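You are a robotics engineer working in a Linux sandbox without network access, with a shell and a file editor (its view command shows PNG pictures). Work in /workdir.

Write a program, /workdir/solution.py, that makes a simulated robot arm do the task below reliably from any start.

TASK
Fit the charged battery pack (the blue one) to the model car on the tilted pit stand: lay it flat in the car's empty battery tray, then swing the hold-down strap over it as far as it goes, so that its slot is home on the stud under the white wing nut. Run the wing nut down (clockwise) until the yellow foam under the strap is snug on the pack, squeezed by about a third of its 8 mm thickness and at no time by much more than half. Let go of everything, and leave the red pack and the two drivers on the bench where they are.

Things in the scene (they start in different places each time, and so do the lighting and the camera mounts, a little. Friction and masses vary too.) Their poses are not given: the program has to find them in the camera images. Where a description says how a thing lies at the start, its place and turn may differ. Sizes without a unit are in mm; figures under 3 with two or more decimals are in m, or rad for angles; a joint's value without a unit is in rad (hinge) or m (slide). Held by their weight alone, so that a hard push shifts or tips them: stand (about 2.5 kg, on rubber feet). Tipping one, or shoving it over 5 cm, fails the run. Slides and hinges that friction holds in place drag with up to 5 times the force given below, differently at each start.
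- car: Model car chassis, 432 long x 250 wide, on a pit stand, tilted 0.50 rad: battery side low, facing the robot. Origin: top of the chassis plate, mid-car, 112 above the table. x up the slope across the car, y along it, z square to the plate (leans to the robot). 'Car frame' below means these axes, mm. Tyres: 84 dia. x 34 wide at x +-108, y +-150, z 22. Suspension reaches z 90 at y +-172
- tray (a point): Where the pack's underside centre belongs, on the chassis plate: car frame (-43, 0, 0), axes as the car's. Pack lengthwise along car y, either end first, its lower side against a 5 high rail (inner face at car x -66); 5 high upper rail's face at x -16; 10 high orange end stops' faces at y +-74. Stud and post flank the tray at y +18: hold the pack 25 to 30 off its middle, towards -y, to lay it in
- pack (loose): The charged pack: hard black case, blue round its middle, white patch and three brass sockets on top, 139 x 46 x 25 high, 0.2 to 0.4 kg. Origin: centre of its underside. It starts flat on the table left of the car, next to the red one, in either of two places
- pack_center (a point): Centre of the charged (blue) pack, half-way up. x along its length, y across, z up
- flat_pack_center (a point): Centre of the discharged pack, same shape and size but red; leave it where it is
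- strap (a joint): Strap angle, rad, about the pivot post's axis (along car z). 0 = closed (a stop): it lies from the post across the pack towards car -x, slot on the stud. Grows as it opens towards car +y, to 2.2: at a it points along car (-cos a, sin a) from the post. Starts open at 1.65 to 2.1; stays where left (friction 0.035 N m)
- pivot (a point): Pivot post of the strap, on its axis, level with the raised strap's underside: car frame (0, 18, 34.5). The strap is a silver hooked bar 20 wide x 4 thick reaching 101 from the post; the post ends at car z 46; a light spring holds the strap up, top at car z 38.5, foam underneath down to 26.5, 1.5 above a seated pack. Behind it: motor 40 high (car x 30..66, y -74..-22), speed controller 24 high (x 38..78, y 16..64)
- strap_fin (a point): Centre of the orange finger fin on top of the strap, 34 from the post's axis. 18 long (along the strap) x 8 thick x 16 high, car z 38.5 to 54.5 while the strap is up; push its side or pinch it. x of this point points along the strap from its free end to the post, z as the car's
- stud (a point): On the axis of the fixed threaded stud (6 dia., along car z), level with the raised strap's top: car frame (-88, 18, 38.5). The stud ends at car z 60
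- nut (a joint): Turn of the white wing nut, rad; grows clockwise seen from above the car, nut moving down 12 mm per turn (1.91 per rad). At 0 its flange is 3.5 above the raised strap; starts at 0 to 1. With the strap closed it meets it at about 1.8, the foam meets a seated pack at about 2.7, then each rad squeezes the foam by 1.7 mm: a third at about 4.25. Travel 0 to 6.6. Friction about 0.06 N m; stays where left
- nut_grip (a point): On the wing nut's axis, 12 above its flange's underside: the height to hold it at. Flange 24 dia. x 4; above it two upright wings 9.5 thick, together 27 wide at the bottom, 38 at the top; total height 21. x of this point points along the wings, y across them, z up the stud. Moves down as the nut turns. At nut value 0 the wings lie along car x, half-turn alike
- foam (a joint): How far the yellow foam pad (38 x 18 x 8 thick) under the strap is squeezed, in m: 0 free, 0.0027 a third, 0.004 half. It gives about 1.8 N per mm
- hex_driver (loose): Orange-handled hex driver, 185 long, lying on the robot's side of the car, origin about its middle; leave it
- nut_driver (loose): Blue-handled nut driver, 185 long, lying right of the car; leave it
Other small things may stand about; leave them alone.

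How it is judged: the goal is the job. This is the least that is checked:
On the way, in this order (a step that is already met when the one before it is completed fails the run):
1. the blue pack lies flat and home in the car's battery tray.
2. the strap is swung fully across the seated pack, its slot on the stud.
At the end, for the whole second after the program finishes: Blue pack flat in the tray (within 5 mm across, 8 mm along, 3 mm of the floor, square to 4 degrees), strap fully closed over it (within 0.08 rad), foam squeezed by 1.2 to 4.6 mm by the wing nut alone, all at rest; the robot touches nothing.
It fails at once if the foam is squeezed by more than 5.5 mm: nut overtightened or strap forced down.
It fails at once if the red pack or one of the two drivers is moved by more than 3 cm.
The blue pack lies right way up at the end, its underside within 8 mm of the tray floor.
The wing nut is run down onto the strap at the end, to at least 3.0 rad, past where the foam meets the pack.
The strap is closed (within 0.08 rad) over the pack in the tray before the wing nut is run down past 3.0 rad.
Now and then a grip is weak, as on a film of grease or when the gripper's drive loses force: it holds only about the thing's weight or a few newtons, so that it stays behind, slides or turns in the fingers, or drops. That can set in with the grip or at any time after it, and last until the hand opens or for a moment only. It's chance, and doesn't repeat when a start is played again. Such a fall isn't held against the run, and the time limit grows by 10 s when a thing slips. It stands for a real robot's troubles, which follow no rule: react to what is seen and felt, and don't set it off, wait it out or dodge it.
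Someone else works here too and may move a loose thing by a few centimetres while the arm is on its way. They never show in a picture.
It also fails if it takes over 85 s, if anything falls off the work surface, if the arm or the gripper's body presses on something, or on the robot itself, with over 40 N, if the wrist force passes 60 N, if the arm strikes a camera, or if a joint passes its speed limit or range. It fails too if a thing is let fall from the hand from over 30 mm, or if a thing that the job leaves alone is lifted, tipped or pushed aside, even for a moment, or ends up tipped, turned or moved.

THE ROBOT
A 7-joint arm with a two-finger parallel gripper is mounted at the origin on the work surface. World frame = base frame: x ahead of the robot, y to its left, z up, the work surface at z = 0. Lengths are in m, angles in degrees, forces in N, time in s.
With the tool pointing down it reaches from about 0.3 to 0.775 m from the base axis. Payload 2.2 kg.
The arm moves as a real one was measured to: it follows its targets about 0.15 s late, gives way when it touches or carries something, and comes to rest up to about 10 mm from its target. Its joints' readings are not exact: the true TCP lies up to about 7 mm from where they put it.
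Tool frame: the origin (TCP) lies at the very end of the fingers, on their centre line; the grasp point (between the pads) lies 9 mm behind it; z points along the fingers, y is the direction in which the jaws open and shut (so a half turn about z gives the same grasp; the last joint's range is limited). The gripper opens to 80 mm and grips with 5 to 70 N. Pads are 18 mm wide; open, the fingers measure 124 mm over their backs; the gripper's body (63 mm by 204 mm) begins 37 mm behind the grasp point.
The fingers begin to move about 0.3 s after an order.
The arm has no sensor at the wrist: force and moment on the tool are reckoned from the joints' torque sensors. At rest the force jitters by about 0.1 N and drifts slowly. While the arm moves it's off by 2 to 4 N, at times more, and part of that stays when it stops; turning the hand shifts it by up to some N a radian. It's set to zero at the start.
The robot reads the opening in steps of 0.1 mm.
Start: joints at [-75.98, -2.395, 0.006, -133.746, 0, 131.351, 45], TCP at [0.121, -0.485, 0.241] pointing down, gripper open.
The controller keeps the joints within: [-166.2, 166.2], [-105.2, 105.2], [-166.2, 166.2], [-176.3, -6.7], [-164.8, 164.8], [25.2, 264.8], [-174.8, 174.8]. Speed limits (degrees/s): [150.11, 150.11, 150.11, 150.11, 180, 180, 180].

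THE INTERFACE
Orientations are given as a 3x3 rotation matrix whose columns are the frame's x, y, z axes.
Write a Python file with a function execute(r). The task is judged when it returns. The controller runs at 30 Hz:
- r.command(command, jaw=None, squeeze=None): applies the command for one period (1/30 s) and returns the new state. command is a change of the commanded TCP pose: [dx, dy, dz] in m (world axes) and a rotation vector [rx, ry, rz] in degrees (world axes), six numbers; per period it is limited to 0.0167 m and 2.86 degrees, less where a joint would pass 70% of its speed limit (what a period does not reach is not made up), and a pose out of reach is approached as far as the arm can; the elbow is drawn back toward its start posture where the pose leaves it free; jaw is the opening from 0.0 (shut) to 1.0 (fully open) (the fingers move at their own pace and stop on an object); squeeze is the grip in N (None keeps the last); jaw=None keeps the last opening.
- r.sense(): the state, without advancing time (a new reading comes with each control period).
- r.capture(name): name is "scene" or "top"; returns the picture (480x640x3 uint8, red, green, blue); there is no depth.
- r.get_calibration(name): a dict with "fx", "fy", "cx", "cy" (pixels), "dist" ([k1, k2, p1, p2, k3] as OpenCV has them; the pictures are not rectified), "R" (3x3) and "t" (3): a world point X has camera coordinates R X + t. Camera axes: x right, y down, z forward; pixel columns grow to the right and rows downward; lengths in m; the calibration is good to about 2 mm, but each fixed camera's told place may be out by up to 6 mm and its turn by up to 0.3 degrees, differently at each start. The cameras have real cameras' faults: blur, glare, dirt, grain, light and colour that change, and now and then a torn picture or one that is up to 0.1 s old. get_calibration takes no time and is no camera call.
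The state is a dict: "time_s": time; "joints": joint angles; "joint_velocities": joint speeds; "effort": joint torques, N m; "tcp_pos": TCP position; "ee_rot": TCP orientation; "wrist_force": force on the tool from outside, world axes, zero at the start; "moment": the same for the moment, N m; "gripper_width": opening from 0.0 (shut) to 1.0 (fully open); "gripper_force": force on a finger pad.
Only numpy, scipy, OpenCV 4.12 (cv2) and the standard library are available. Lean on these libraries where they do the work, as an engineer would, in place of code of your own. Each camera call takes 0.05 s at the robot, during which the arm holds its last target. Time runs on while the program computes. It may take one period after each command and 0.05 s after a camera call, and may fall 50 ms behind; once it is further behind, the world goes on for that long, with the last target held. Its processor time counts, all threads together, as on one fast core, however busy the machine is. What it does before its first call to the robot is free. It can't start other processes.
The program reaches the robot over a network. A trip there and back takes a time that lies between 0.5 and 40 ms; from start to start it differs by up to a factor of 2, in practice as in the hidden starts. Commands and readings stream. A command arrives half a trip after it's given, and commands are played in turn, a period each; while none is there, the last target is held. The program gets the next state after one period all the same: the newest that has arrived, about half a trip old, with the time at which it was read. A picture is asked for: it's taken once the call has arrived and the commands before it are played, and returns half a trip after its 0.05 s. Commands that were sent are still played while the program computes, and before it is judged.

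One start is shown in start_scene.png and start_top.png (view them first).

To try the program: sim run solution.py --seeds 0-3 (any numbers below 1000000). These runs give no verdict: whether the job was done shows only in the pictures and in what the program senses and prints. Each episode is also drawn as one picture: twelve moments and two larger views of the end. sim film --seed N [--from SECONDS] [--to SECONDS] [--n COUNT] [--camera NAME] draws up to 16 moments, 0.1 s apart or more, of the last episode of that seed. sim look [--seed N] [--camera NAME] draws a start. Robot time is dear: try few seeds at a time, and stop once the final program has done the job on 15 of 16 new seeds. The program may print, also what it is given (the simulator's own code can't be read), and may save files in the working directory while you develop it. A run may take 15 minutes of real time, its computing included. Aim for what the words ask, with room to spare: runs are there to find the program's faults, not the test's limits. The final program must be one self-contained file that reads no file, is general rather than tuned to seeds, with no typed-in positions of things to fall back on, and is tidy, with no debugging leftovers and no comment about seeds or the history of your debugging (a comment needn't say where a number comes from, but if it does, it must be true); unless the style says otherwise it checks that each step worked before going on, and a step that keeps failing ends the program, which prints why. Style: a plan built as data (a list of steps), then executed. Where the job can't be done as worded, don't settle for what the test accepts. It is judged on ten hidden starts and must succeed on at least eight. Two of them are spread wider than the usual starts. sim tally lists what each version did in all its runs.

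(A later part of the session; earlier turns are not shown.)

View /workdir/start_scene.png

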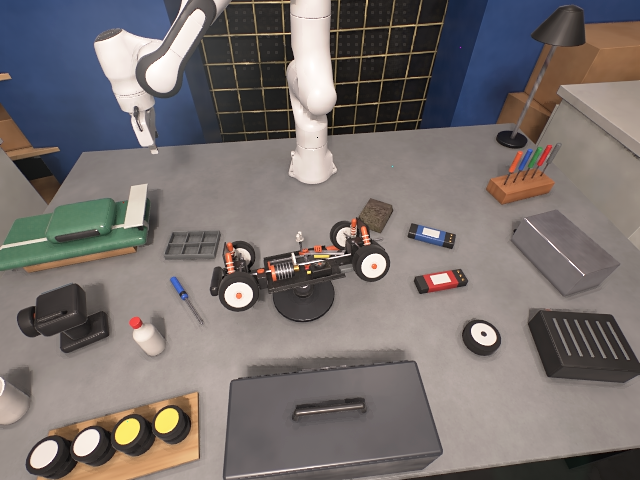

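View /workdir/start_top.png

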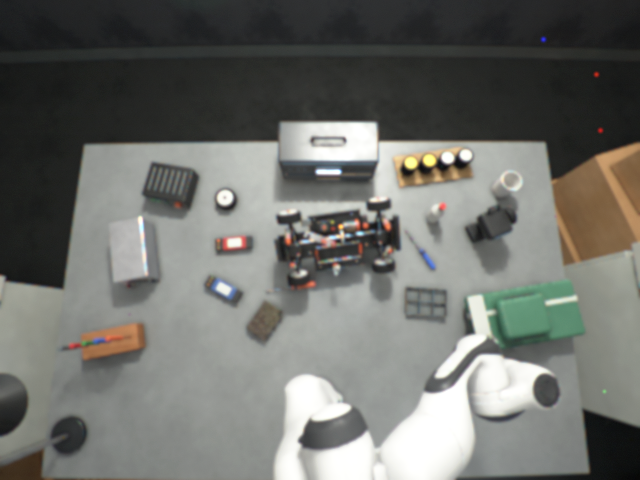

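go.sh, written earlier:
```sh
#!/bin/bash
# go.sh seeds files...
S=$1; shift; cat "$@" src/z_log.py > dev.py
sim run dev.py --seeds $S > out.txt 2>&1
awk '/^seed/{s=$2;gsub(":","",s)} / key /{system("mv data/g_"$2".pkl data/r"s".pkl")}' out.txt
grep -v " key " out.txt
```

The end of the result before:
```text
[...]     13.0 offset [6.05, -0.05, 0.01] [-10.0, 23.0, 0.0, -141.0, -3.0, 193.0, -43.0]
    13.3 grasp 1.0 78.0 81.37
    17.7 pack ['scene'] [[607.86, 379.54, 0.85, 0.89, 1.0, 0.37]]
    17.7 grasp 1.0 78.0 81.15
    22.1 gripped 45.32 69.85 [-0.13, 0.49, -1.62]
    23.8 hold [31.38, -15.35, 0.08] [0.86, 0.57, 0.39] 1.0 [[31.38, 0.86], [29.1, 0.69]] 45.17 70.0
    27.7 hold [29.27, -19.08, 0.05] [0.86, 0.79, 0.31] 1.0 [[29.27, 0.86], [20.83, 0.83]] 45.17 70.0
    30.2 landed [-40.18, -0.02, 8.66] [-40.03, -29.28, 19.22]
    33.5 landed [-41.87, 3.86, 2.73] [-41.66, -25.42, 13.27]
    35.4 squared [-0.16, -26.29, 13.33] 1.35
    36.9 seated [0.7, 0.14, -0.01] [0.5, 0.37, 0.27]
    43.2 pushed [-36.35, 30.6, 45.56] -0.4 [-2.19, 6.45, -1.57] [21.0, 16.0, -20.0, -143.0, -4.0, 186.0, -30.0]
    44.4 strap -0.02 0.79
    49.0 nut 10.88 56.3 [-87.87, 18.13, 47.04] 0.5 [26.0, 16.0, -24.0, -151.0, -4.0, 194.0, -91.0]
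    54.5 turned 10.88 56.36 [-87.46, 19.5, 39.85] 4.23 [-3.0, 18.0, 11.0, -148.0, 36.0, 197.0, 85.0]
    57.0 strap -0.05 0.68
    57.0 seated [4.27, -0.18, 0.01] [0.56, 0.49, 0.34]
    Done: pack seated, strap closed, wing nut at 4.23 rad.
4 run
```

```bash
cd /workdir; python3 tail.py 7 28.6 30.5 3 c; echo; python3 tail.py 7 32.6 33.8 3 c; echo; python3 tail.py 11 30 37 8 c; python3 tail.py 11 43.6 53 12 c
```

```text
28.68 [-27.6 -27.9  43.2] [-37.3 -29.7  58.5] [-4.7 -0.7 -0.8] 70.0 45.2 [   4   12   -7 -146    8  186  -48]
28.77 [-27.4 -27.8  36.8] [-37.2 -29.8  51.5] [-5.9 -0.4 -0.9] 70.0 45.2 [   3   14   -6 -145    8  186  -48]
28.88 [-27.2 -27.7  30.6] [-37.  -29.8  44.8] [-5.1 -1.3 -0.8] 70.0 45.2 [   2   15   -5 -144    8  187  -48]
28.98 [-27.  -27.6  25.8] [-36.7 -29.7  38.5] [-4.2 -1.5 -0.1] 70.0 45.2 [   1   16   -5 -144    7  187  -48]
29.07 [-26.8 -27.5  23.3] [-36.4 -29.7  32.6] [-4.4 -0.8 -1.9] 70.0 45.2 [   1   17   -4 -143    7  188  -48]
29.18 [-27.2 -27.4  24.8] [-35.9 -29.7  27.9] [-3.5 -0.9 -1.3] 70.0 45.2 [   0   18   -4 -142    7  188  -47]
29.27 [-27.9 -27.4  28.6] [-35.3 -29.7  25.5] [-5.4 -1.3 -1.2] 70.0 45.2 [   0   19   -4 -142    7  188  -47]
29.38 [-28.3 -27.4  30.5] [-34.5 -29.5  25.6] [-5.  -1.5 -0.9] 70.0 45.2 [   0   19   -4 -142    7  189  -47]
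29.48 [-28.6 -27.4  30.7] [-33.9 -29.4  25.9] [-5.1 -1.2 -1.9] 70.0 45.2 [   0   19   -4 -142    6  189  -47]
29.57 [-26.9 -27.3  23.6] [-33.6 -29.2  26. ] [-5.4 -1.2 -1.6] 70.0 45.2 [   0   19   -4 -142    6  189  -47]
29.68 [-26.9 -27.4  21.8] [-33.6 -29.1  26. ] [-5.8 -1.2 -1.5] 70.0 45.2 [   0   19   -4 -142    6  189  -47]
29.77 [-26.8 -27.5  19.8] [-33.8 -29.1  25.7] [-5.5 -1.4 -0.8] 70.0 45.2 [   0   19   -4 -142    6  189  -47]
29.88 [-26.6 -27.4  17.7] [-34.6 -29.5  24.7] [-5.7 -1.6 -0.8] 70.0 45.2 [   0   19   -4 -142    6  189  -47]
29.98 [-26.4 -27.4  15.8] [-34.9 -29.6  23. ] [-4.8 -0.8 -0.8] 70.0 45.2 [   0   19   -4 -142    6  189  -46]
30.07 [-26.2 -27.3  14. ] [-34.8 -29.6  20.8] [-5.  -0.9  0.5] 70.0 45.2 [   0   20   -4 -142    6  189  -46]
30.18 [-26.2 -27.3  12.4] [-34.2 -29.4  19.4] [-6.5 -1.1  4.7] 70.0 45.2 [   0   20   -4 -141    5  190  -46]
30.27 [-28.8 -27.5  23.2] [-33.7 -29.2  19.1] [-6.8 -1.4  5.1] 70.0 45.2 [   0   20   -4 -141    5  190  -46]
30.38 [-29.6 -27.6  27.7] [-33.2 -29.1  19.2] [-6.8 -1.2  3.5] 70.0 45.2 [   0   20   -4 -141    5  190  -46]
30.48 [-29.7 -27.6  30.6] [-32.2 -29.1  20.3] [-6.4 -0.3  1.3] 70.0 45.2 [   0   20   -4 -141    5  190  -46]

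32.67 [-29.  -24.1  15.9] [-36.9 -25.5  22.5] [-3.6 -1.   0.1] 70.0 45.2 [   0   20   -4 -142    5  190  -45]
32.77 [-28.9 -24.2  14.6] [-37.1 -25.3  20.3] [-4.2 -1.5 -0.5] 70.0 45.2 [   0   20   -4 -142    5  190  -45]
32.88 [-28.8 -24.4  13.2] [-37.  -25.2  18.6] [-4.6 -1.7 -0.7] 70.0 45.2 [   0   20   -4 -142    5  190  -45]
32.98 [-28.7 -24.5  11.8] [-36.8 -25.1  17.2] [-4.5 -1.4 -1.2] 70.0 45.2 [   0   20   -4 -141    4  190  -45]
33.08 [-28.7 -24.6  10.3] [-36.4 -25.   16.1] [-4.9 -2.  -0.4] 70.0 45.2 [   0   21   -4 -141    4  190  -45]
33.17 [-28.7 -24.7   8.6] [-35.9 -25.   15.5] [-5.3 -2.3  3.1] 70.0 45.2 [   0   21   -4 -141    4  190  -45]
33.27 [-28.7 -24.8   6.6] [-35.8 -25.   15.3] [-4.3 -1.7  3.6] 70.0 45.2 [   0   21   -4 -141    4  190  -45]
33.38 [-28.7 -24.8   4.4] [-35.7 -25.2  14.6] [-3.9 -1.9  2.8] 70.0 45.2 [   0   21   -4 -141    4  191  -45]
33.48 [-28.8 -24.8   2.3] [-35.6 -25.5  13.3] [-5.4 -1.7  5.7] 70.0 45.2 [   0   21   -4 -141    4  191  -45]
33.58 [-30.  -24.4  13.1] [-35.5 -25.6  12.5] [-5.9 -2.4  6.1] 70.0 45.2 [   0   22   -4 -141    4  191  -45]
33.67 [-29.9 -24.4  13.2] [-35.5 -25.6  12.6] [-7.6 -2.5  6.5] 70.0 45.2 [   0   22   -4 -141    4  191  -45]
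33.77 [-29.9 -24.4  13.2] [-35.5 -25.6  12.6] [-7.6 -2.6  6.5] 70.0 45.2 [   0   22   -4 -141    4  191  -45]

30.06 [-12.    8.8 158.7] [-29.4  31.7 174.6] [-0.7  2.3  0.1] 70.0 45.2 [  30  -19  -27 -148   -6  131    3]
30.32 [  5.  -16.5 150.8] [ -3.2  -8.3 162.4] [-0.   2.1 -0.3] 70.0 45.2 [  29  -15  -31 -144   -6  130  -20]
30.59 [  4.9 -20.4 154.9] [  8.1 -24.3 156. ] [ 0.9  3.1 -1.1] 70.0 45.2 [  27  -13  -32 -141   -5  129  -32]
30.86 [ -1.5 -21.  146.5] [  6.4 -23.5 156.9] [ 0.7  2.3 -0.6] 70.0 45.2 [  24  -13  -29 -142   -5  130  -33]
31.12 [-17.2 -21.6 120.9] [ -4.8 -24.1 137. ] [ 0.8  2.7 -0.3] 70.0 45.2 [  21  -13  -27 -148   -5  142  -34]
31.39 [-31.6 -22.6  88.5] [-25.6 -24.  113.7] [-0.3  1.8  0.6] 70.0 45.2 [  19  -13  -25 -159   -5  164  -36]
31.66 [-32.3 -20.5  78.2] [-41.1 -25.7  91.9] [-1.1  0.9 -0.8] 70.0 45.2 [  30   -9  -37 -165    0  184  -42]
31.93 [-31.  -21.1  74.2] [-33.5 -20.1  88.2] [-1.7  0.1  0.1] 70.0 45.2 [  34   -6  -37 -165    7  188  -45]
32.19 [-35.  -23.8  69.3] [-29.7 -21.3  88.2] [-2.4  0.9 -1.1] 70.0 45.2 [  15   -5  -13 -163   24  188  -56]
32.46 [-34.7 -23.8  67. ] [-36.4 -26.   82.5] [-1.2  2.1 -0.8] 70.0 45.2 [   2   -3    1 -163   30  188  -61]
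32.73 [-34.6 -23.6  67.4] [-34.  -23.4  82.8] [-0.7  1.5 -0.4] 70.0 45.2 [ -11   -3   17 -162   38  188  -67]
33.18 [-33.1 -23.4  62.8] [-34.3 -26.6  81.6] [-1.5  3.  -0.2] 70.0 45.2 [ -24   -3   29 -161   39  188  -68]
33.45 [-31.5 -26.   46.5] [-33.5 -23.9  77.7] [-2.1  1.8 -0.8] 70.0 45.2 [ -37   -2   42 -161   37  188  -67]
33.72 [-34.3 -28.1  30.4] [-28.7 -27.7  72.5] [-1.8  1.8  0.4] 70.0 45.2 [ -64   -2   67 -161   25  188  -58]
33.98 [-37.  -29.8  10.2] [-25.  -26.7  68.1] [-1.2  0.9  0.6] 70.0 45.2 [ -92   -2   91 -161   10  189  -46]
34.25 [-41.7 -31.8 -15.7] [-23.  -26.9  63.4] [-1.6  2.5  1.4] 70.0 45.2 [-120   -3  114 -161   -8  191  -32]
34.52 [-47.6 -31.7 -35.6] [-32.2 -32.6  41.8] [-0.6  2.3 -0.1] 70.0 45.2 [-138   -9  129 -159  -20  194  -19]
34.78 [-46.3 -30.4 -36.1] [-39.  -32.7  21.4] [-1.2  2.4 -0.4] 70.0 45.2 [-143  -16  133 -157  -27  199  -11]
35.05 [-46.  -32.3 -24.2] [-33.7 -29.2  20.3] [-1.7  3.7 -1. ] 70.0 45.2 [-143  -17  132 -156  -32  199   -7]
35.32 [-47.2 -29.7 -34.2] [-30.8 -34.5  26.2] [-0.7  1.8 -1.1] 70.0 45.2 [-141  -16  129 -156  -35  199   -6]
35.58 [-45.7 -31.  -40.2] [-37.1 -30.4  22.2] [-2.1  3.5 -0.2] 70.0 45.2 [-141  -17  129 -156  -36  199   -3]
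35.85 [-44.4 -31.8 -43.8] [-34.6 -29.9  16.6] [-2.5  2.1  1.8] 70.0 45.2 [-141  -19  129 -154  -39  199    0]
36.12 [-44.3 -32.2 -48.8] [-34.2 -30.1  15.3] [-3.   0.5  5.8] 70.0 45.2 [-141  -20  128 -154  -41  201    2]
36.38 [-47.7 -30.5 -29.3] [-34.4 -30.5  16.4] [-2.4  2.2 -0.9] 70.0 45.2 [-140  -20  127 -154  -43  201    4]
36.65 [-48.5 -29.6 -25.3] [-31.7 -30.8  21.8] [-1.3  2.5 -2.2] 70.0 45.2 [-137  -20  123 -154  -44  201    4]
36.92 [-48.9 -29.9 -25.5] [-33.8 -29.4  24.6] [-2.1 -0.1 -2.9] 70.0 45.2 [-136  -19  122 -154  -44  201    5]
43.85 [-42.7 -32.  -39.3] [-30.7 -31.9  16.4] [-3.2  1.5  7.1] 70.0 45.2 [-138  -22  123 -152  -50  201   12]
44.25 [-42.6 -31.8 -39.1] [-30.5 -31.8  16.4] [-2.   0.9  2.9] 0.6 52.0 [-138  -22  123 -152  -50  201   12]
44.65 [-44.7 -31.9 -40.2] [-30.4 -31.8  16.4] [-1.8  1.2  2.3] 0.4 54.0 [-138  -22  123 -152  -50  201   12]
45.05 [-50.9 -31.8 -40.2] [-34.8 -32.   16.2] [-0.6  0.9  0.2] 0.0 54.0 [-137  -22  122 -152  -50  202   12]
45.45 [-56.3 -31.8 -40.2] [-39.9 -31.8  16.4] [-0.3  0.2 -0.9] 0.0 54.0 [-136  -23  121 -153  -50  203   12]
45.85 [-49.2 -31.7 -30.6] [-39.3 -31.2  17. ] [-1.5  0.9 -1.1] 0.0 54.0 [-135  -23  121 -153  -50  204   12]
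46.25 [-50.9 -32.  -19.6] [-33.5 -31.4  22.5] [-1.5  1.4 -1. ] 0.3 54.0 [-134  -21  120 -153  -50  202   12]
46.65 [-51.2 -31.8   9.9] [-27.6 -32.9  45.9] [-0.   1.3 -0.1] 0.0 54.0 [-125  -16  110 -155  -50  198    9]
47.24 [-53.8 -30.8  16.4] [-39.3 -28.6  72.3] [0.8 0.6 1.4] 0.0 54.0 [ -97   -9   84 -160  -46  192    3]
47.64 [-25.2  -8.4  15.1] [-25.4 -24.1  71.4] [-1.7  1.   0.9] 0.0 43.2 [ -96   -7   85 -159  -39  190   -1]
48.04 [13.6 24.  15.1] [11.8 12.9 69.9] [-2.6  0.5  0.6] 0.0 3.7 [-102   -6   98 -154  -26  183   -8]
48.44 [34.9 37.1 11.2] [46.4 42.  72.6] [-0.3  1.8  1.7] 0.0 0.4 [-111   -6  113 -148  -11  179  -18]
48.84 [35.4 37.6  6.7] [46.3 36.8 67.1] [-0.3  2.2  3.4] 0.0 0.4 [-113   -8  115 -148   -6  178  -24]
49.24 [ 36.2  37.3 -13. ] [45.1 39.5 57.2] [-0.1  2.1  2. ] 0.0 0.4 [-122  -10  125 -147    0  180  -27]
49.64 [ 37.1  39.6 -16.3] [48.1 38.3 40.9] [-1.9  2.3  2.4] 0.0 0.4 [-133  -12  136 -145    3  180  -30]
50.04 [ 23.9  50.1 -16.3] [43.3 46.  40.8] [1.  0.4 0.6] 0.6 0.4 [-132  -12  136 -145    4  181  -30]
50.44 [ 12.5  58.5 -14.9] [31.1 55.5 41.3] [1.1 0.4 0.5] 0.5 0.4 [-127  -13  133 -147    4  183  -28]
50.84 [  1.7  63.6 -13.8] [22.  61.5 42.4] [ 0.8 -0.8  1.6] 0.6 0.4 [-123  -13  131 -148    3  184  -26]
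51.24 [-11.6  64.4 -12.2] [ 9.7 64.7 43.2] [1.7 0.8 1. ] 0.6 0.4 [-121  -13  128 -150    1  185  -23]
51.64 [-25.3  59.6 -10.1] [-3.4 62.2 43.7] [1.6 1.2 2.3] 0.6 0.4 [-118  -13  126 -152   -3  187  -20]
52.04 [-37.   49.   -7.8] [-15.1  53.2  43.8] [0.9 4.1 1.3] 0.6 0.4 [-117  -13  123 -154   -7  189  -17]
52.44 [-44.   39.   -7.8] [-24.8  40.5  43.7] [1.1 4.5 0.1] 0.5 0.4 [-117  -13  121 -156  -12  191  -14]
52.84 [-43.8  36.2  -7.3] [-28.   40.6  44.4] [-0.   2.1 -0. ] 0.0 0.4 [-117  -13  120 -156  -15  191  -11]
```

```bash
cd /workdir; python3 - <<'E'
s=open('src/b_arm.py').read()
s=s.replace("        # The controller drops what","        change = self.ease(change)\n        # The controller drops what")
s=s.replace("    def tick(",'''    def ease(self, change):
        """`change` with its shift kept, but less of any turn that would whirl the joints near a singularity."""
        jacobian = self.jacobian(LEAD)
        weights = np.repeat([30.0, 1.0], 3)
        joints = joint_motion(weights[:, None] * jacobian, weights * change, EASE)
        return np.r_[change[:3], jacobian[3:] @ joints]

    def tick(''')
s=s.replace("def links(self):","def links(self, ahead=0.0):").replace('''np.radians(self.state["joints"])):''','''np.radians(angles)):''').replace("        link, links = Pose","        \"\"\"The links' poses now, or as they will be `ahead` seconds on.\"\"\"\n        angles = np.asarray(self.state[\"joints\"]) + ahead * np.asarray(self.state[\"joint_velocities\"])\n        link, links = Pose")
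s=s.replace('''def jacobian(self):
        origins, axes = np.array([(link.pos, link.rot[:, 2]) for link in self.links()]).transpose(1, 0, 2)
        return np.c_[np.cross(axes, self.pose.pos - origins) / 1000, axes].T''','''def jacobian(self, ahead=0.0):
        origins, axes = np.array([(link.pos, link.rot[:, 2]) for link in self.links(ahead)]).transpose(1, 0, 2)
        return np.c_[np.cross(axes, origins[-1] + TOOL_LENGTH * axes[-1] - origins) / 1000, axes].T''')
s=s.replace("FROM_SI = ","TOOL_LENGTH = 219.4\nLEAD, EASE = .15, .1\nFROM_SI = ")
open('src/b_arm.py','w').write(s)
E
cat > dry.py <<'E'
from model import *
import glob
from multiprocessing import Pool
exec(''.join(open(f).read() for f in sorted(glob.glob('src/[abc]_*.py'))))
def run(a):
    c,pk,kw=a;globals().update(kw);F=Fake(delay=4);J=Job(F);A=J.arm;car=J.car=car_pose(*c);W=WORK_HEIGHT;Q=[];E=[];on=[0];RE=[]
    t=A.tick
    def tick(*a,**k):
        t(*a,**k)
        if on[0]:E.append(np.linalg.norm(A.pose.pos-A.expected.pos))
    A.tick=tick
    def mark():Q.append(np.degrees(F.q));RE.append(np.degrees(np.linalg.norm(turn_between(A.pose.rot,A.goal.rot))))
    P=lambda *p:car.child(p,ALONG_TRAY)
    J.lean_in(P(-39,-48,W-8));on[0]=1;A.move(P(-39,-48,15),80);A.move(P(-50,-60,3),7);mark();on[0]=0
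    g=Pose(np.r_[pk[:2],9],pointing_down(pk[2]));J.travel(g);A.move(g,100);A.wait(3);A.move(g.shifted(236*Z),200);A.wait(.5)
    J.lean_in(J.over_tray());on[0]=1;A.wait(.8);A.move(P(-40,-30,26),55);A.move(P(-40,-30,10),10);mark();A.wait(2);J.rise_from_car();A.wait(.2)
    J.lean_in(J.behind_fin(1.9,W-4,8));A.wait(.3);A.move(J.behind_fin(1.9,44,8),50);A.follow(lambda s:J.behind_fin(1.9*(1-s),45),3,ramp=.15);A.wait(.8);mark();J.rise_from_car();A.wait(.2)
    flip=min((0,np.pi),key=lambda f:abs(A.turns_to(J.at_nut(.5,f))[2]+1.25));J.lean_in(J.at_nut(.5,flip,W));A.wait(.3);A.move(J.at_nut(.5,flip),50);A.wait(1.5);mark()
    A.follow(lambda s:J.at_nut(.5+3.75*s,flip),5.2,ramp=.15);A.wait(.4);mark();q=np.array([l['joints'] for l in F.log])
    return [abs(q[:,0]).max(),abs(q[:,2]).max(),abs(q[:,4]).max(),abs(Q[0]-Q[1]).max(),max(E),*RE,F.t]
if __name__=='__main__':
    rng=np.random.default_rng(1);C=[((rng.uniform(495,565),rng.uniform(-200,20),rng.uniform(-.28,.2)),(rng.uniform(350,600),rng.uniform(180,400),rng.uniform(-1,3))) for _ in range(16)]
    with Pool(4) as p:
      for kw in eval(sys.argv[1]):
        o=np.array(p.map(run,[(*c,kw) for c in C]));print(kw,'flips',(o[:,1]>95).sum(),'q5',(o[:,2]>100).sum(),'laydiff',(o[:,3]>50).sum(),o.mean(0).round(1),o.max(0).round())
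        if len(sys.argv)>2:print(np.c_[[c[0] for c in C],o].round(1))
E
time OMP_NUM_THREADS=1 python3 dry.py "[dict(EASE=e,WORK_HEIGHT=w) for e,w in((.001,74),(.06,74),(.12,74),(.2,74))]"
```

```text
{'EASE': 0.001, 'WORK_HEIGHT': 74} flips 13 q5 2 laydiff 5 [115.8 116.8  74.9  44.5  10.8   0.3   0.3   0.3   0.5   2.5  49. ] [133. 140. 136. 130.  21.   0.   1.   1.   1.   7.  51.]
{'EASE': 0.06, 'WORK_HEIGHT': 74} flips 13 q5 2 laydiff 8 [119.3 118.5  73.3  69.7  10.1   0.3   0.3   0.3   0.5   2.3  48.9] [139. 140. 119. 180.  17.   0.   1.   1.   1.   5.  51.]
{'EASE': 0.12, 'WORK_HEIGHT': 74} flips 13 q5 2 laydiff 7 [117.1 118.3  72.6  62.    9.9   0.3   0.4   0.3   0.4   1.9  48.9] [134. 140. 123. 163.  19.   1.   1.   1.   1.   4.  51.]
{'EASE': 0.2, 'WORK_HEIGHT': 74} flips 12 q5 4 laydiff 6 [116.8 114.1  78.9  50.3  19.9   0.3   0.5   0.4   0.6   3.7  49.2] [156. 140. 165. 166. 175.   1.   1.   1.   4.  32.  51.]

real	1m54.168s
user	7m22.776s
sys	0m0.728s
```

```bash
cd /workdir; python3 - <<'E'
s=open('src/b_arm.py').read()
a=s.index("    def ease(");b=s.index("    def tick(")
s=s[:a]+s[b:]
s=s.replace("        change = self.ease(change)\n","").replace("LEAD, EASE = .15, .1\n","").replace("self.goal), self.jacobian()","self.goal), self.jacobian(0.15)")
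open('src/b_arm.py','w').write(s)
s=open('src/c_job.py').read()
s=s.replace("\n\nclass Job:",'''

def in_arm_plane(pose, tilt, share=1.0):
    """`pose` with the fingers turned, by `share` of the way, to lean `tilt` straight away from the base."""
    fingers = turn(pose.bearing * Z) @ [np.sin(tilt), 0, -np.cos(tilt)]
    return Pose(pose.pos, turn(share * np.cross(pose.rot[:, 2], fingers)) @ pose.rot)


def eased(pose):
    """`pose` without its sideways lean if the upper arm would stand upright there and whirl to supply it."""
    upper_arm, forearm, bend = 326.6, 392.8, 0.255
    out = np.linalg.norm(pose.pos[:2]) - TOOL_LENGTH * np.sin(CAR_TILT) - 88 * np.cos(CAR_TILT)
    up = pose.pos[2] + TOOL_LENGTH * np.cos(CAR_TILT) - 88 * np.sin(CAR_TILT) - 333
    span = np.hypot(out, up)
    shoulder = np.arctan2(out, up) - np.arccos((upper_arm ** 2 + span ** 2 - forearm ** 2) / (2 * upper_arm * span)) - bend
    return in_arm_plane(pose, CAR_TILT, np.clip((S0 - shoulder) / S1, 0, 1))

S0, S1 = .1, .08

class Job:''')
s=s.replace("self.arm.move(self.arm.goal.shifted(lift * self.car.rot[:, 2]), speed)","self.arm.move(eased(self.arm.goal.shifted(lift * self.car.rot[:, 2])), speed)")
a=s.index("        if not self.leaning():\n            fingers");b=s.index("            if self.travel(goal, stop) or")
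s=s[:a]+"        goal = eased(goal)\n        if not self.leaning():\n            in_plane = in_arm_plane(goal.child(-8 * Z), 0.55)\n"+s[b:]
open('src/c_job.py','w').write(s)
s=open('dry.py').read()
s=s.replace("*RE,F.t]","*[x[1] for x in Q],*[x[2] for x in Q],F.t]")
open('dry.py','w').write(s)
E
time OMP_NUM_THREADS=1 python3 dry.py "[dict(S0=-9),dict(S0=.12)]" v
```

```text
{'S0': -9} flips 14 q5 3 laydiff 6 [118.5 120.7  74.3  47.3  10.2  14.9  19.7  11.1  11.5  16.2  -2.3  16.4  13.3  12.4  40.2  48.8] [134. 140. 115. 139.  22.  31.  26.  18.  20.  24.  46.  48.  65.  57.  73.  51.]
[[ 530.8    9.1   -0.2  111.4  119.3   94.2   18.3   11.8   16.2   15.2   13.7   11.9   14.2   -4.4    2.7  -48.5  -47.   -12.2   47.6]
 [ 552.9 -110.    -0.   124.1  131.3   55.7    8.     8.    23.2   20.1   10.8   11.6   16.7   24.    19.2   17.6   15.1   51.    48.9]
 [ 518.1  -26.5   -0.1   77.1   67.7   59.1   24.8   21.7   15.8   14.1    7.6    7.6   10.9   -5.8   12.3  -27.5  -17.2   14.6   46.4]
 [ 509.2 -142.3    0.1  134.   121.6  114.6   69.5    6.9   25.5   21.8   11.3   12.3   20.2   39.8   -0.    50.9   36.4   72.2   49.2]
 [ 562.3  -40.5   -0.   117.2  115.4   44.7    8.7    9.2   20.5   18.2   10.8   10.9   13.3   11.3    6.7   -9.8   -6.7   29.3   47.9]
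 [ 531.1 -174.5    0.   126.9  129.7   61.1   11.9    8.8   27.2   23.8   14.1   14.2   21.5   37.4   40.2   48.1   35.9   61.4   49.5]
 [ 497.8  -83.7   -0.1  115.7  131.4   95.1  128.    12.6  -24.9   13.9    6.     6.     8.7 -124.1   -5.5  -43.2   -6.6   21.7   48.6]
 [ 536.5 -142.8    0.1  124.   131.3   64.3    3.5    8.5   28.3   24.8   15.3   15.7   23.1   40.6   41.4   54.    43.8   65.6   49.4]
 [ 505.4  -19.7    0.   124.4  132.    73.4  130.1   13.8  -24.9   13.7    6.1    6.     7.6 -124.3   -2.4  -40.3   -7.4   19.8   47.6]
 [ 508.4 -182.1    0.1  132.5  128.5   60.6    3.6    8.    29.9   26.3   17.8   20.2   24.3   46.4   48.5   65.1   56.8   72.9   50.4]
 [ 514.2 -198.4    0.   131.5  129.3   61.1    4.6    7.6   28.5   25.1   15.5   16.1   23.4   41.7   42.2   56.5   46.1   67.2   50.2]
 [ 510.1  -59.3    0.1  112.9  128.3  109.3  138.8   10.6  -25.2   16.2    5.6    7.7   13.9 -125.9    1.8   21.7   15.1   49.3   48.3]
 [ 557.6 -107.     0.   121.2  123.9   39.9    6.1    9.2   23.9   20.9   11.3   11.9   17.5   25.3   23.1   20.7   16.1   48.1   48.9]
 [ 552.9   -5.2    0.   116.   131.9  111.2  119.3    9.    19.7   18.5    9.3    9.7   14.7   14.   -11.2    1.8   -4.6   28.8   48.9]
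 [ 553.2 -186.2    0.1   94.3   69.9   95.9   74.9    9.6   31.4   21.2   11.8   10.8   11.7   41.2   21.    24.1    5.5    3.3   50.9]
 [ 543.4 -160.7   -0.1  132.1  139.8   48.6    6.8    8.7   23.9   20.8   11.3   11.9   17.4   25.7   22.3   21.6   17.3   50.1   48.5]]
{'S0': 0.12} flips 9 q5 0 laydiff 2 [108.9  96.8  50.4  22.   12.7  22.9  17.2   9.7   9.5  14.4  22.8  30.3  30.4  22.8  48.6  48.3] [136. 140.  96. 147.  27.  31.  26.  18.  20.  26.  46. 130. 119. 107. 119.  51.]
[[ 530.8    9.1   -0.2  135.9  132.8   46.8  147.1   27.    16.4  -20.8  -15.3  -22.6  -22.7  -12.6  129.6  118.8  106.9  119.3   46.7]
 [ 552.9 -110.    -0.   124.3  131.3   35.7    6.5    9.6   23.2   20.1   10.9   11.5   15.6   24.    21.3   19.     8.9   43.    48.6]
 [ 518.1  -26.5   -0.1   76.    53.5   29.8   20.4   10.4   15.8   13.9    8.9    8.2   10.7   -4.4    8.4  -45.4  -15.7   16.5   46.3]
 [ 509.2 -142.3    0.1  134.8  121.5   66.4   10.2   12.1   25.3   21.6   17.4   14.    25.9   39.7   38.1   75.3   52.7   72.1   48.4]
 [ 562.3  -40.5   -0.    97.3   84.7   37.3    8.3    9.6   20.5   18.2   10.6   10.9   15.5   11.7    7.4   -7.1   -6.5   33.5   48. ]
 [ 531.1 -174.5    0.   126.9  129.7   61.1   13.9   10.8   27.2   23.8   14.1   14.2   20.5   37.4   40.8   48.5   27.    59.6   49.1]
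 [ 497.8  -83.7   -0.1   76.    25.1   43.9    7.9   11.4   16.6   13.6    4.2    5.9    9.5    7.3    4.9    3.8    9.7   24.3   47.6]
 [ 536.5 -142.8    0.1  124.   131.3   64.3    7.3   14.2   28.3   24.6   15.3   15.5   22.2   40.6   42.6   54.7   33.5   63.8   48.9]
 [ 505.4  -19.7    0.    76.    23.9   42.1    7.3   11.8   16.3   13.5    4.3    5.9   10.3    5.7    4.2   -4.1    5.    23.    46.8]
 [ 508.4 -182.1    0.1  132.8  128.5   60.6   10.8   12.8   29.9   26.    17.8   19.8   23.9   46.4   50.1   65.    54.8   72.5   49.8]
 [ 514.2 -198.4    0.   131.6  129.3   61.1    3.7   14.9   28.5   24.8   15.6   16.    21.6   41.7   43.    57.2   37.    64.9   49.6]
 [ 510.1  -59.3    0.1   83.4   63.3   46.1    6.9   18.8   19.4   16.3    6.7    8.2   17.8   21.2   24.1   41.8   28.3   58.8   47.2]
 [ 557.6 -107.     0.   121.4  124.    39.9    5.4    9.9   23.9   20.9   11.4   12.    17.2   25.3   25.    21.4   11.4   46.9   48.5]
 [ 552.9   -5.2    0.    76.    60.8   29.2   15.2   11.3   19.8   17.2    9.5    9.8   13.4   14.7    1.5   -8.7   -5.4   28.    48.6]
 [ 553.2 -186.2    0.1   94.3   69.9   95.9   74.9    9.6   31.4   21.2   11.8   10.8   11.7   41.2   21.    24.1    5.6    3.3   50.9]
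 [ 543.4 -160.7   -0.1  132.4  140.    46.6    6.2    9.6   23.9   20.8   11.3   12.1   16.9   25.7   23.5   22.3   11.6   47.5   48.1]]

real	0m54.284s
user	3m29.952s
sys	0m0.334s
```

```bash
cd /workdir; python3 - <<'E'
s=open('src/c_job.py').read()
s=s.replace('''            self.rise_from_car(speed=130)
''','''            arm.move(in_arm_plane(self.raised(WORK_HEIGHT), CAR_TILT), 100, turn_rate=0.3)
''')
a=s.index("    def rise_from_car");b=s.index("    def travel")
s=s[:a]+'''    def raised(self, height):
        lift = max(height - self.car.to_local(self.arm.goal.pos)[2], 0)
        return self.arm.goal.shifted(lift * self.car.rot[:, 2])

    def rise_from_car(self, height=WORK_HEIGHT, speed=90.0):
        self.arm.move(eased(self.raised(height)), speed, turn_rate=0.4)

'''+s[b:]
open('src/c_job.py','w').write(s)
E
OMP_NUM_THREADS=1 python3 dry.py "[dict(S0=.12,S1=.08),dict(S0=.07,S1=.07),dict(S0=.16,S1=.16)]"
```

```text
{'S0': 0.12, 'S1': 0.08} flips 1 q5 0 laydiff 2 [89.9 57.9 44.2 22.1 12.1 22.9 17.3  9.7  9.5 14.  22.8 29.6 30.2 22.5 48.2 48.5] [136. 133.  96. 147.  27.  31.  27.  18.  20.  27.  46. 130. 119. 107. 119.  51.]
{'S0': 0.07, 'S1': 0.07} flips 2 q5 0 laydiff 3 [95.1 64.4 49.  31.6 10.7 20.1 17.3  9.3  9.5 14.1 13.8 29.1 28.8 24.  49.4 48.8] [136. 133.  96. 156.  27.  31.  27.  18.  20.  24.  46. 130. 118. 107. 119.  51.]
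{'S0': 0.16, 'S1': 0.16} flips 2 q5 1 laydiff 3 [90.3 60.7 43.1 31.5 11.9 20.1 17.3  9.3  9.6 13.8 13.8 29.4 29.5 22.9 48.6 48.5] [136. 133. 100. 156.  27.  31.  27.  18.  20.  25.  46. 130. 119. 107. 119.  51.]
```

```bash
cd /workdir; python3 - <<'E'
s=open('src/c_job.py').read()
a=s.index("def eased");b=s.index("class Job:")
s=s[:a]+'''def shoulder_angle(pose):
    """The second joint's angle with the TCP at `pose` and the hand at the car's tilt, in the arm's plane."""
    upper_arm, forearm, bend = 326.6, 392.8, 0.255
    out = np.linalg.norm(pose.pos[:2]) - TOOL_LENGTH * np.sin(CAR_TILT) - 88 * np.cos(CAR_TILT)
    up = pose.pos[2] + TOOL_LENGTH * np.cos(CAR_TILT) - 88 * np.sin(CAR_TILT) - 333
    span = np.hypot(out, up)
    return np.arctan2(out, up) - np.arccos((upper_arm ** 2 + span ** 2 - forearm ** 2) / (2 * upper_arm * span)) - bend


def eased(pose):
    """`pose` without its sideways lean if the upper arm would stand upright there and whirl to supply it."""
    return in_arm_plane(pose, CAR_TILT, np.clip((0.12 - shoulder_angle(pose)) / 0.08, 0, 1))


'''+s[b:]
a=s.index("        goal = eased(goal)");b=s.index("    def stand_aside")
s=s[:a]+'''        arm, goal = self.arm, eased(goal)
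        if self.leaning():
            return arm.move(goal, 110, stop, 0.7)
        if self.travel(goal, stop):
            return True
        if shoulder_angle(goal) < 0.02:
            arm.centre_elbow()
        return arm.move(in_arm_plane(goal.child(-8 * Z), 0.55), 140, stop, 0.7) or arm.move(goal, 100, stop, 0.4)

'''+s[b:]
a=s.index("        for attempt, aim in");b=s.index("    def release_pack")
s=s[:a]+'''        def pressed_home():
            if not felt():
                free_heights.append(place()[2])
            return stopped()

        aim, other_xs, other_ys = np.array([-40.0, 0, 16]), cycle([-43.5, -36.5]), cycle([4, -4])
        for _ in range(4):
            resists, free_heights = arm.resists(down, 9), [0.0]
            if not arm.move(hand.shifted(car.to_world(aim) - self.pads(hand).to_world(underside)), 55, stopped):
                arm.settle(1.0, 1.2)
                felt, resists = arm.resists(down, 2.5), arm.resists(down, 7.5)
                arm.creep(down, aim[2] + 12, pressed_home)
            rest = place()[2]
            self.say('landed', place(), free_heights[-1], self.tcp_on_car(), arm.state['joints'].round())
            if self.pack_gone():
                raise StepFailed("the pack slipped out of the fingers over the tray")
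            if rest > 13:
                aim[0] = next(other_xs)
            elif rest > 7.5:
                aim[1] = next(other_ys)
            elif rest > 1.5 and free_heights[-1] - rest - long_end * np.sin(droop) > 5:      # long end on its stop
                aim[1] -= 4
            elif rest > 3:
                aim[0] = next(other_xs)
            else:
                return
            droop = 0.0
            arm.move(arm.goal.shifted(-10 * down), 40)
            arm.wait(0.3)
        raise StepFailed("the pack keeps coming to rest above the tray's floor")

'''+s[b:]
s=s.replace("-car.rot[:, 2]\n\n        def place","-car.rot[:, 2]\n        long_end, droop = self.hold.along + PACK_HALF_LENGTH, self.hold.droop\n\n        def place")
s=s.replace("10, lambda: arm.pad_force > 1.8 or self.tcp_on_car()[0] < home - 1, 12)","14, lambda: arm.pad_force > 1.5 or self.tcp_on_car()[0] < home - 4, 12)")
a=s.index("    def check_strap_closed");b=s.index("    # ---- the wing nut")
s=s[:a]+'''    def check_strap_closed(self):
        """The fin must show where it stands when closed; orange things behind the car may show beside it."""
        angles = np.arange(-0.06, 0.45, 0.02)
        evidence = strap_evidence(self.look_at_car(), self.seen_car["scene"], angles)
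        self.say('closed', evidence[angles < 0.05].max(), evidence.max())
        if evidence[angles < 0.05].max() < max(0.2, 0.65 * evidence.max()):
            raise StepFailed("the strap is not seen closed")

    def find_strap_again(self):
        """If the fin is not where the fingers left off, look for it all round."""
        self.rise_from_car()
        view = self.look_at_car()
        if strap_evidence(view, self.seen_car["scene"], self.strap + np.arange(-0.15, 0.15, 0.03)).max() < 0.25:
            self.see_strap([view], 0, 2.25)

'''+s[b:]
s=s.replace("[Job.check_strap_closed], Job.rise_from_car","[Job.check_strap_closed], Job.find_strap_again").replace("            self.strap += 0.25\n","            self.strap = min(start + 0.25, 2.2)\n")
open('src/c_job.py','w').write(s)
s=open('src/b_arm.py').read()
s=s.replace("    def rebase(",'''    def centre_elbow(self, patience=2.2):
        """Give the controller time to draw the elbow back into the arm's plane."""
        for _ in range(round(patience / PERIOD)):
            if abs(self.state["joints"][2]) < 12:
                break
            self.tick()

    def rebase(''')
open('src/b_arm.py','w').write(s)
E
OMP_NUM_THREADS=1 python3 dry.py "[{}]"; ./go.sh 11-18 src/[abc]_*.py | grep -vE "touch|swung|drawn| 0.0 strap| 0.0 pack|grasp 1.0 78"
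```

```text
{} flips 0 q5 0 laydiff 1 [86.  52.7 43.1 14.  11.  22.9 19.5 11.5 11.7 16.  23.1 21.  19.5 13.9 41.  49.1] [108.  88.  96.  76.  19.  31.  27.  18.  20.  24.  46.  47.  74.  53.  72.  51.]
seed 11: stopped at 35.42 s: the program stopped with an error, or used up its computing time (35.42 s, 1.08 s of it while the program computed)
  peaks (forces smoothed over 0.04 s; joint_speed as a share of its limit): {'wrist_N': 7.55, 'joint_speed': 0.6}
  printed:
    Traceback (most recent call last):
      File "/workdir/dev.py", line 1175, in execute
        try: _execute(s)
             ~~~~~~~~^^^
      File "/workdir/dev.py", line 1147, in execute
        part(job)
        ~~~~^^^^^
      File "/workdir/dev.py", line 890, in lay_pack
        aim, other_xs, other_ys = np.array([-40.0, 0, 16]), cycle([-43.5, -36.5]), cycle([4, -4])
                                                            ^^^^^
    NameError: name 'cycle' is not defined
    0.0 car [523.33, -25.99, -0.21] [-3.5, 4.0, 0.0]
    12.3 offset [3.82, 4.77, -1.34] [-0.0, 16.0, -7.0, -158.0, 2.0, 202.0, -41.0]
    17.8 pack [] []
    20.1 pack ['top'] [[383.43, 196.85, -0.53, 0.6, 0.85, 0.06]]
    25.8 gripped 45.32 70.0 [0.88, -1.4, -0.02]
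    25.8 draw out [-36.0, 24.0, 0.0]
    28.4 hold [27.41, -19.98, 0.02] [0.83, 0.77, 0.33] 1.0 [[27.41, 0.83], [24.33, 0.79]] 45.32 70.0
    35.2 hold [34.62, -15.1, 0.01] [0.83, 0.8, 0.41] 1.0 [[34.62, 0.83], [33.37, 0.79]] 45.32 70.0
seed 12: stopped at 30.95 s: the program stopped with an error, or used up its computing time (30.95 s, 1.04 s of it while the program computed)
  peaks (forces smoothed over 0.04 s; joint_speed as a share of its limit): {'wrist_N': 8.36, 'joint_speed': 0.66}
  printed:
    Traceback (most recent call last):
      File "/workdir/dev.py", line 1175, in execute
        try: _execute(s)
             ~~~~~~~~^^^
      File "/workdir/dev.py", line 1147, in execute
        part(job)
        ~~~~^^^^^
      File "/workdir/dev.py", line 890, in lay_pack
        aim, other_xs, other_ys = np.array([-40.0, 0, 16]), cycle([-43.5, -36.5]), cycle([4, -4])
                                                            ^^^^^
    NameError: name 'cycle' is not defined
    0.0 car [575.68, 64.48, -0.15] [-3.0, 4.0, 0.0]
    13.4 offset [2.36, 0.4, 1.76] [21.0, 20.0, -14.0, -149.0, 12.0, 197.0, -40.0]
    13.8 grasp -1.0 78.0 53.4
    18.1 pack ['scene'] [[610.51, 338.3, 1.37, 0.85, 0.6, 0.19]]
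    18.1 grasp -1.0 78.0 52.98
    22.5 gripped 45.32 69.54 [0.03, -0.06, -1.55]
    22.5 draw out [0.0, 36.0, 0.0]
    24.9 hold [27.34, -19.14, 0.03] [0.9, 0.66, 0.28] 1.0 [[36.61, 0.87], [27.34, 0.9]] 45.32 69.51
    30.8 hold [31.6, -20.15, -0.0] [0.74, 0.82, 0.1] 1.0 [[32.01, 0.66], [31.6, 0.74]] 45.32 69.54
seed 13: stopped at 26.30 s: the program stopped with an error, or used up its computing time (26.3 s, 1.12 s of it while the program computed)
  peaks (forces smoothed over 0.04 s; joint_speed as a share of its limit): {'wrist_N': 10.36, 'joint_speed': 0.53}; upsets: ['pack was moved 32 mm at 5.6 s']
  printed:
    Traceback (most recent call last):
      File "/workdir/dev.py", line 1175, in execute
        try: _execute(s)
             ~~~~~~~~^^^
      File "/workdir/dev.py", line 1147, in execute
        part(job)
        ~~~~^^^^^
      File "/workdir/dev.py", line 890, in lay_pack
        aim, other_xs, other_ys = np.array([-40.0, 0, 16]), cycle([-43.5, -36.5]), cycle([4, -4])
                                                            ^^^^^
    NameError: name 'cycle' is not defined
    0.0 car [625.66, 68.34, -0.12] [8.0, 3.0, 0.0]
    13.5 offset [3.51, -1.85, 1.42] [16.0, 25.0, -13.0, -139.0, 1.0, 191.0, -34.0]
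    17.6 pack ['scene'] [[416.64, 138.47, 1.12, 0.75, 1.0, 0.31]]
    21.2 gripped 45.47 68.98 [0.43, 0.37, -0.13]
    22.9 hold [32.37, -18.51, 0.07] [0.92, 0.62, 0.35] 1.0 [[32.37, 0.92], [28.06, 0.83]] 45.17 70.0
    26.1 hold [28.42, -19.63, 0.08] [0.84, 0.8, 0.39] 1.0 [[28.42, 0.84], [26.48, 0.78]] 45.17 70.0
seed 14: ran (75.51 s, 2.4 s of it while the program computed)
  peaks (forces smoothed over 0.04 s; joint_speed as a share of its limit): {'wrist_N': 14.21, 'joint_speed': 0.67}
  printed:
    0.0 car [607.33, -99.24, 0.11] [0.5, 3.5, 0.0]
    13.9 offset [3.98, -5.67, 1.02] [-50.0, 30.0, 31.0, -134.0, -3.0, 185.0, -74.0]
    18.6 pack ['scene'] [[646.21, 219.87, -1.98, 0.87, 0.96, 0.35]]
    22.6 gripped 45.32 69.97 [-0.45, 0.81, -2.02]
    24.3 hold [30.44, -14.75, 0.02] [0.77, 0.52, 0.34] 1.0 [[37.94, 0.62], [30.44, 0.77]] 45.32 69.95
    28.5 hold [29.63, -17.0, 0.04] [0.48, 0.79, 0.38] 1.0 [[37.28, 0.53], [29.63, 0.48]] 45.32 69.96
    28.5 hold [29.63, -17.0, 0.04] [0.48, 0.79, 0.38] 1.0 [[37.28, 0.53], [27.57, 0.33]] 45.32 69.96
    'carry the pack over the tray' failed: the pack does not lie well in the fingers
    38.8 pack ['scene'] [[644.84, 221.1, -2.02, 0.87, 0.95, 0.35]]
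    41.1 pack ['scene'] [[644.61, 221.22, -2.02, 0.85, 0.94, 0.36]]
    45.1 gripped 45.32 69.94 [0.13, 0.42, -2.04]
    46.8 hold [30.13, -14.44, 0.03] [0.76, 0.53, 0.36] 1.0 [[38.04, 0.62], [30.13, 0.76]] 45.32 69.92
    51.1 hold [29.26, -17.17, 0.04] [0.47, 0.79, 0.37] 1.0 [[37.41, 0.51], [29.26, 0.47]] 45.32 69.92
    51.1 hold [29.26, -17.17, 0.04] [0.47, 0.79, 0.37] 1.0 [[37.41, 0.51], [26.18, 0.32]] 45.32 69.92
    'carry the pack over the tray' failed: the pack does not lie well in the fingers
    61.4 pack ['scene'] [[643.56, 222.09, -2.06, 0.86, 0.97, 0.34]]
    63.7 pack ['scene'] [[643.51, 222.23, -2.06, 0.87, 0.95, 0.36]]
    67.7 gripped 45.32 69.94 [0.17, 0.46, -2.08]
    69.4 hold [30.54, -14.04, 0.04] [0.73, 0.52, 0.36] 1.0 [[38.45, 0.62], [30.54, 0.73]] 45.32 69.92
    73.6 hold [29.09, -17.99, 0.01] [0.49, 0.8, 0.36] 1.0 [[37.65, 0.51], [29.09, 0.49]] 45.32 69.91
    73.6 hold [29.09, -17.99, 0.01] [0.49, 0.8, 0.36] 1.0 [[37.65, 0.51], [25.81, 0.33]] 45.32 69.91
    'carry the pack over the tray' failed: the pack does not lie well in the fingers
    Stopping: 'carry the pack over the tray' failed 3 times.
seed 15: stopped at 30.72 s: the program stopped with an error, or used up its computing time (30.72 s, 1.1 s of it while the program computed)
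  peaks (forces smoothed over 0.04 s; joint_speed as a share of its limit): {'wrist_N': 8.34, 'joint_speed': 0.71}
  printed:
    Traceback (most recent call last):
      File "/workdir/dev.py", line 1175, in execute
        try: _execute(s)
             ~~~~~~~~^^^
      File "/workdir/dev.py", line 1147, in execute
        part(job)
        ~~~~^^^^^
      File "/workdir/dev.py", line 890, in lay_pack
        aim, other_xs, other_ys = np.array([-40.0, 0, 16]), cycle([-43.5, -36.5]), cycle([4, -4])
                                                            ^^^^^
    NameError: name 'cycle' is not defined
    0.0 car [541.41, -2.5, -0.2] [0.0, 4.5, 0.0]
    13.3 offset [4.25, 0.33, 0.64] [3.0, 17.0, -5.0, -155.0, 11.0, 200.0, -45.0]
    13.7 grasp -1.0 78.0 11.36
    17.9 pack ['scene'] [[508.61, 270.82, 1.05, 0.83, 0.48, 0.29]]
    17.9 grasp -1.0 78.0 9.43
    22.3 gripped 45.61 68.93 [-0.11, 0.37, -1.34]
    22.3 draw out [0.0, 36.0, 0.0]
    24.8 hold [28.45, -17.13, 0.04] [0.89, 0.61, 0.3] 1.0 [[36.52, 0.84], [28.45, 0.89]] 45.61 68.91
    30.5 hold [35.23, -19.43, 0.01] [0.73, 0.85, 0.26] 1.0 [[43.71, 0.71], [35.23, 0.73]] 45.61 68.97
seed 16: stopped at 28.57 s: the program stopped with an error, or used up its computing time (28.57 s, 1.25 s of it while the program computed)
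  peaks (forces smoothed over 0.04 s; joint_speed as a share of its limit): {'wrist_N': 11.62, 'joint_speed': 0.6}; upsets: ['pack was moved 20 mm at 17.0 s']
  printed:
    Traceback (most recent call last):
      File "/workdir/dev.py", line 1175, in execute
        try: _execute(s)
             ~~~~~~~~^^^
      File "/workdir/dev.py", line 1147, in execute
        part(job)
        ~~~~^^^^^
      File "/workdir/dev.py", line 890, in lay_pack
        aim, other_xs, other_ys = np.array([-40.0, 0, 16]), cycle([-43.5, -36.5]), cycle([4, -4])
                                                            ^^^^^
    NameError: name 'cycle' is not defined
    0.0 car [556.96, -154.2, -0.09] [-7.0, -9.5, 0.0]
    13.2 offset [2.8, -0.06, 1.45] [-55.0, 24.0, 26.0, -144.0, -12.0, 191.0, -60.0]
    18.3 pack ['scene'] [[550.44, 270.56, 2.78, 0.89, 1.0, 0.23]]
    22.3 gripped 45.32 69.62 [-0.54, 0.02, -1.79]
    24.0 hold [38.42, -31.35, 0.17] [0.77, 0.54, 0.18] 0.0 [[34.68, 0.89], [38.42, 0.77]] 45.02 69.99
    24.0 hold [38.49, -31.4, 0.18] [0.77, 0.59, 0.18] 0.0 [[34.68, 0.89], [34.7, 0.89]] 45.02 69.99
    28.4 hold [32.33, -23.86, 0.04] [0.81, 0.85, 0.1] 1.0 [[32.33, 0.81], [31.92, 0.75]] 45.02 69.99
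seed 17: stopped at 28.81 s: the program stopped with an error, or used up its computing time (28.81 s, 0.97 s of it while the program computed)
  peaks (forces smoothed over 0.04 s; joint_speed as a share of its limit): {'wrist_N': 13.27, 'joint_speed': 0.51}
  printed:
    Traceback (most recent call last):
      File "/workdir/dev.py", line 1175, in execute
        try: _execute(s)
             ~~~~~~~~^^^
      File "/workdir/dev.py", line 1147, in execute
        part(job)
        ~~~~^^^^^
      File "/workdir/dev.py", line 890, in lay_pack
        aim, other_xs, other_ys = np.array([-40.0, 0, 16]), cycle([-43.5, -36.5]), cycle([4, -4])
                                                            ^^^^^
    NameError: name 'cycle' is not defined
    0.0 car [595.2, -231.85, -0.08] [-10.0, 6.5, 0.0]
    13.3 offset [5.03, -4.92, 0.59] [-60.0, 32.0, 30.0, -130.0, -0.0, 183.0, -78.0]
    18.5 pack ['scene'] [[452.97, 247.23, -1.3, 0.89, 1.0, 0.2]]
    22.4 gripped 45.32 69.59 [-0.13, 0.63, -1.2]
    24.1 hold [32.92, -15.83, -0.05] [0.89, 0.31, 0.22] 1.0 [[33.4, 0.88], [32.92, 0.89]] 45.32 69.58
    28.6 hold [33.1, -18.44, 0.0] [0.71, 0.8, 0.33] 1.0 [[34.5, 0.64], [33.1, 0.71]] 45.32 69.6
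seed 18: stopped at 28.34 s: the program stopped with an error, or used up its computing time (28.34 s, 1.1 s of it while the program computed)
  peaks (forces smoothed over 0.04 s; joint_speed as a share of its limit): {'wrist_N': 11.01, 'joint_speed': 0.6}; upsets: ['pack was moved 35 mm at 17.8 s']
  printed:
    Traceback (most recent call last):
      File "/workdir/dev.py", line 1175, in execute
        try: _execute(s)
             ~~~~~~~~^^^
      File "/workdir/dev.py", line 1147, in execute
        part(job)
        ~~~~^^^^^
      File "/workdir/dev.py", line 890, in lay_pack
        aim, other_xs, other_ys = np.array([-40.0, 0, 16]), cycle([-43.5, -36.5]), cycle([4, -4])
                                                            ^^^^^
    NameError: name 'cycle' is not defined
    0.0 car [667.68, -136.94, -0.19] [-3.0, 0.0, 0.0]
    13.3 offset [3.55, -3.69, 1.98] [-27.0, 31.0, 9.0, -126.0, -3.0, 185.0, -52.0]
    18.2 pack ['scene'] [[547.25, 244.06, -0.11, 0.86, 1.0, 0.22]]
    22.3 gripped 45.47 69.01 [0.63, -0.03, -1.56]
    24.0 hold [30.01, -18.08, 0.0] [0.86, 0.75, 0.23] 1.0 [[30.01, 0.86], [26.71, 0.77]] 45.47 69.01
    28.1 hold [28.55, -20.36, 0.0] [0.82, 0.78, 0.31] 1.0 [[28.55, 0.82], [28.37, 0.76]] 45.47 69.05
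8 run
```

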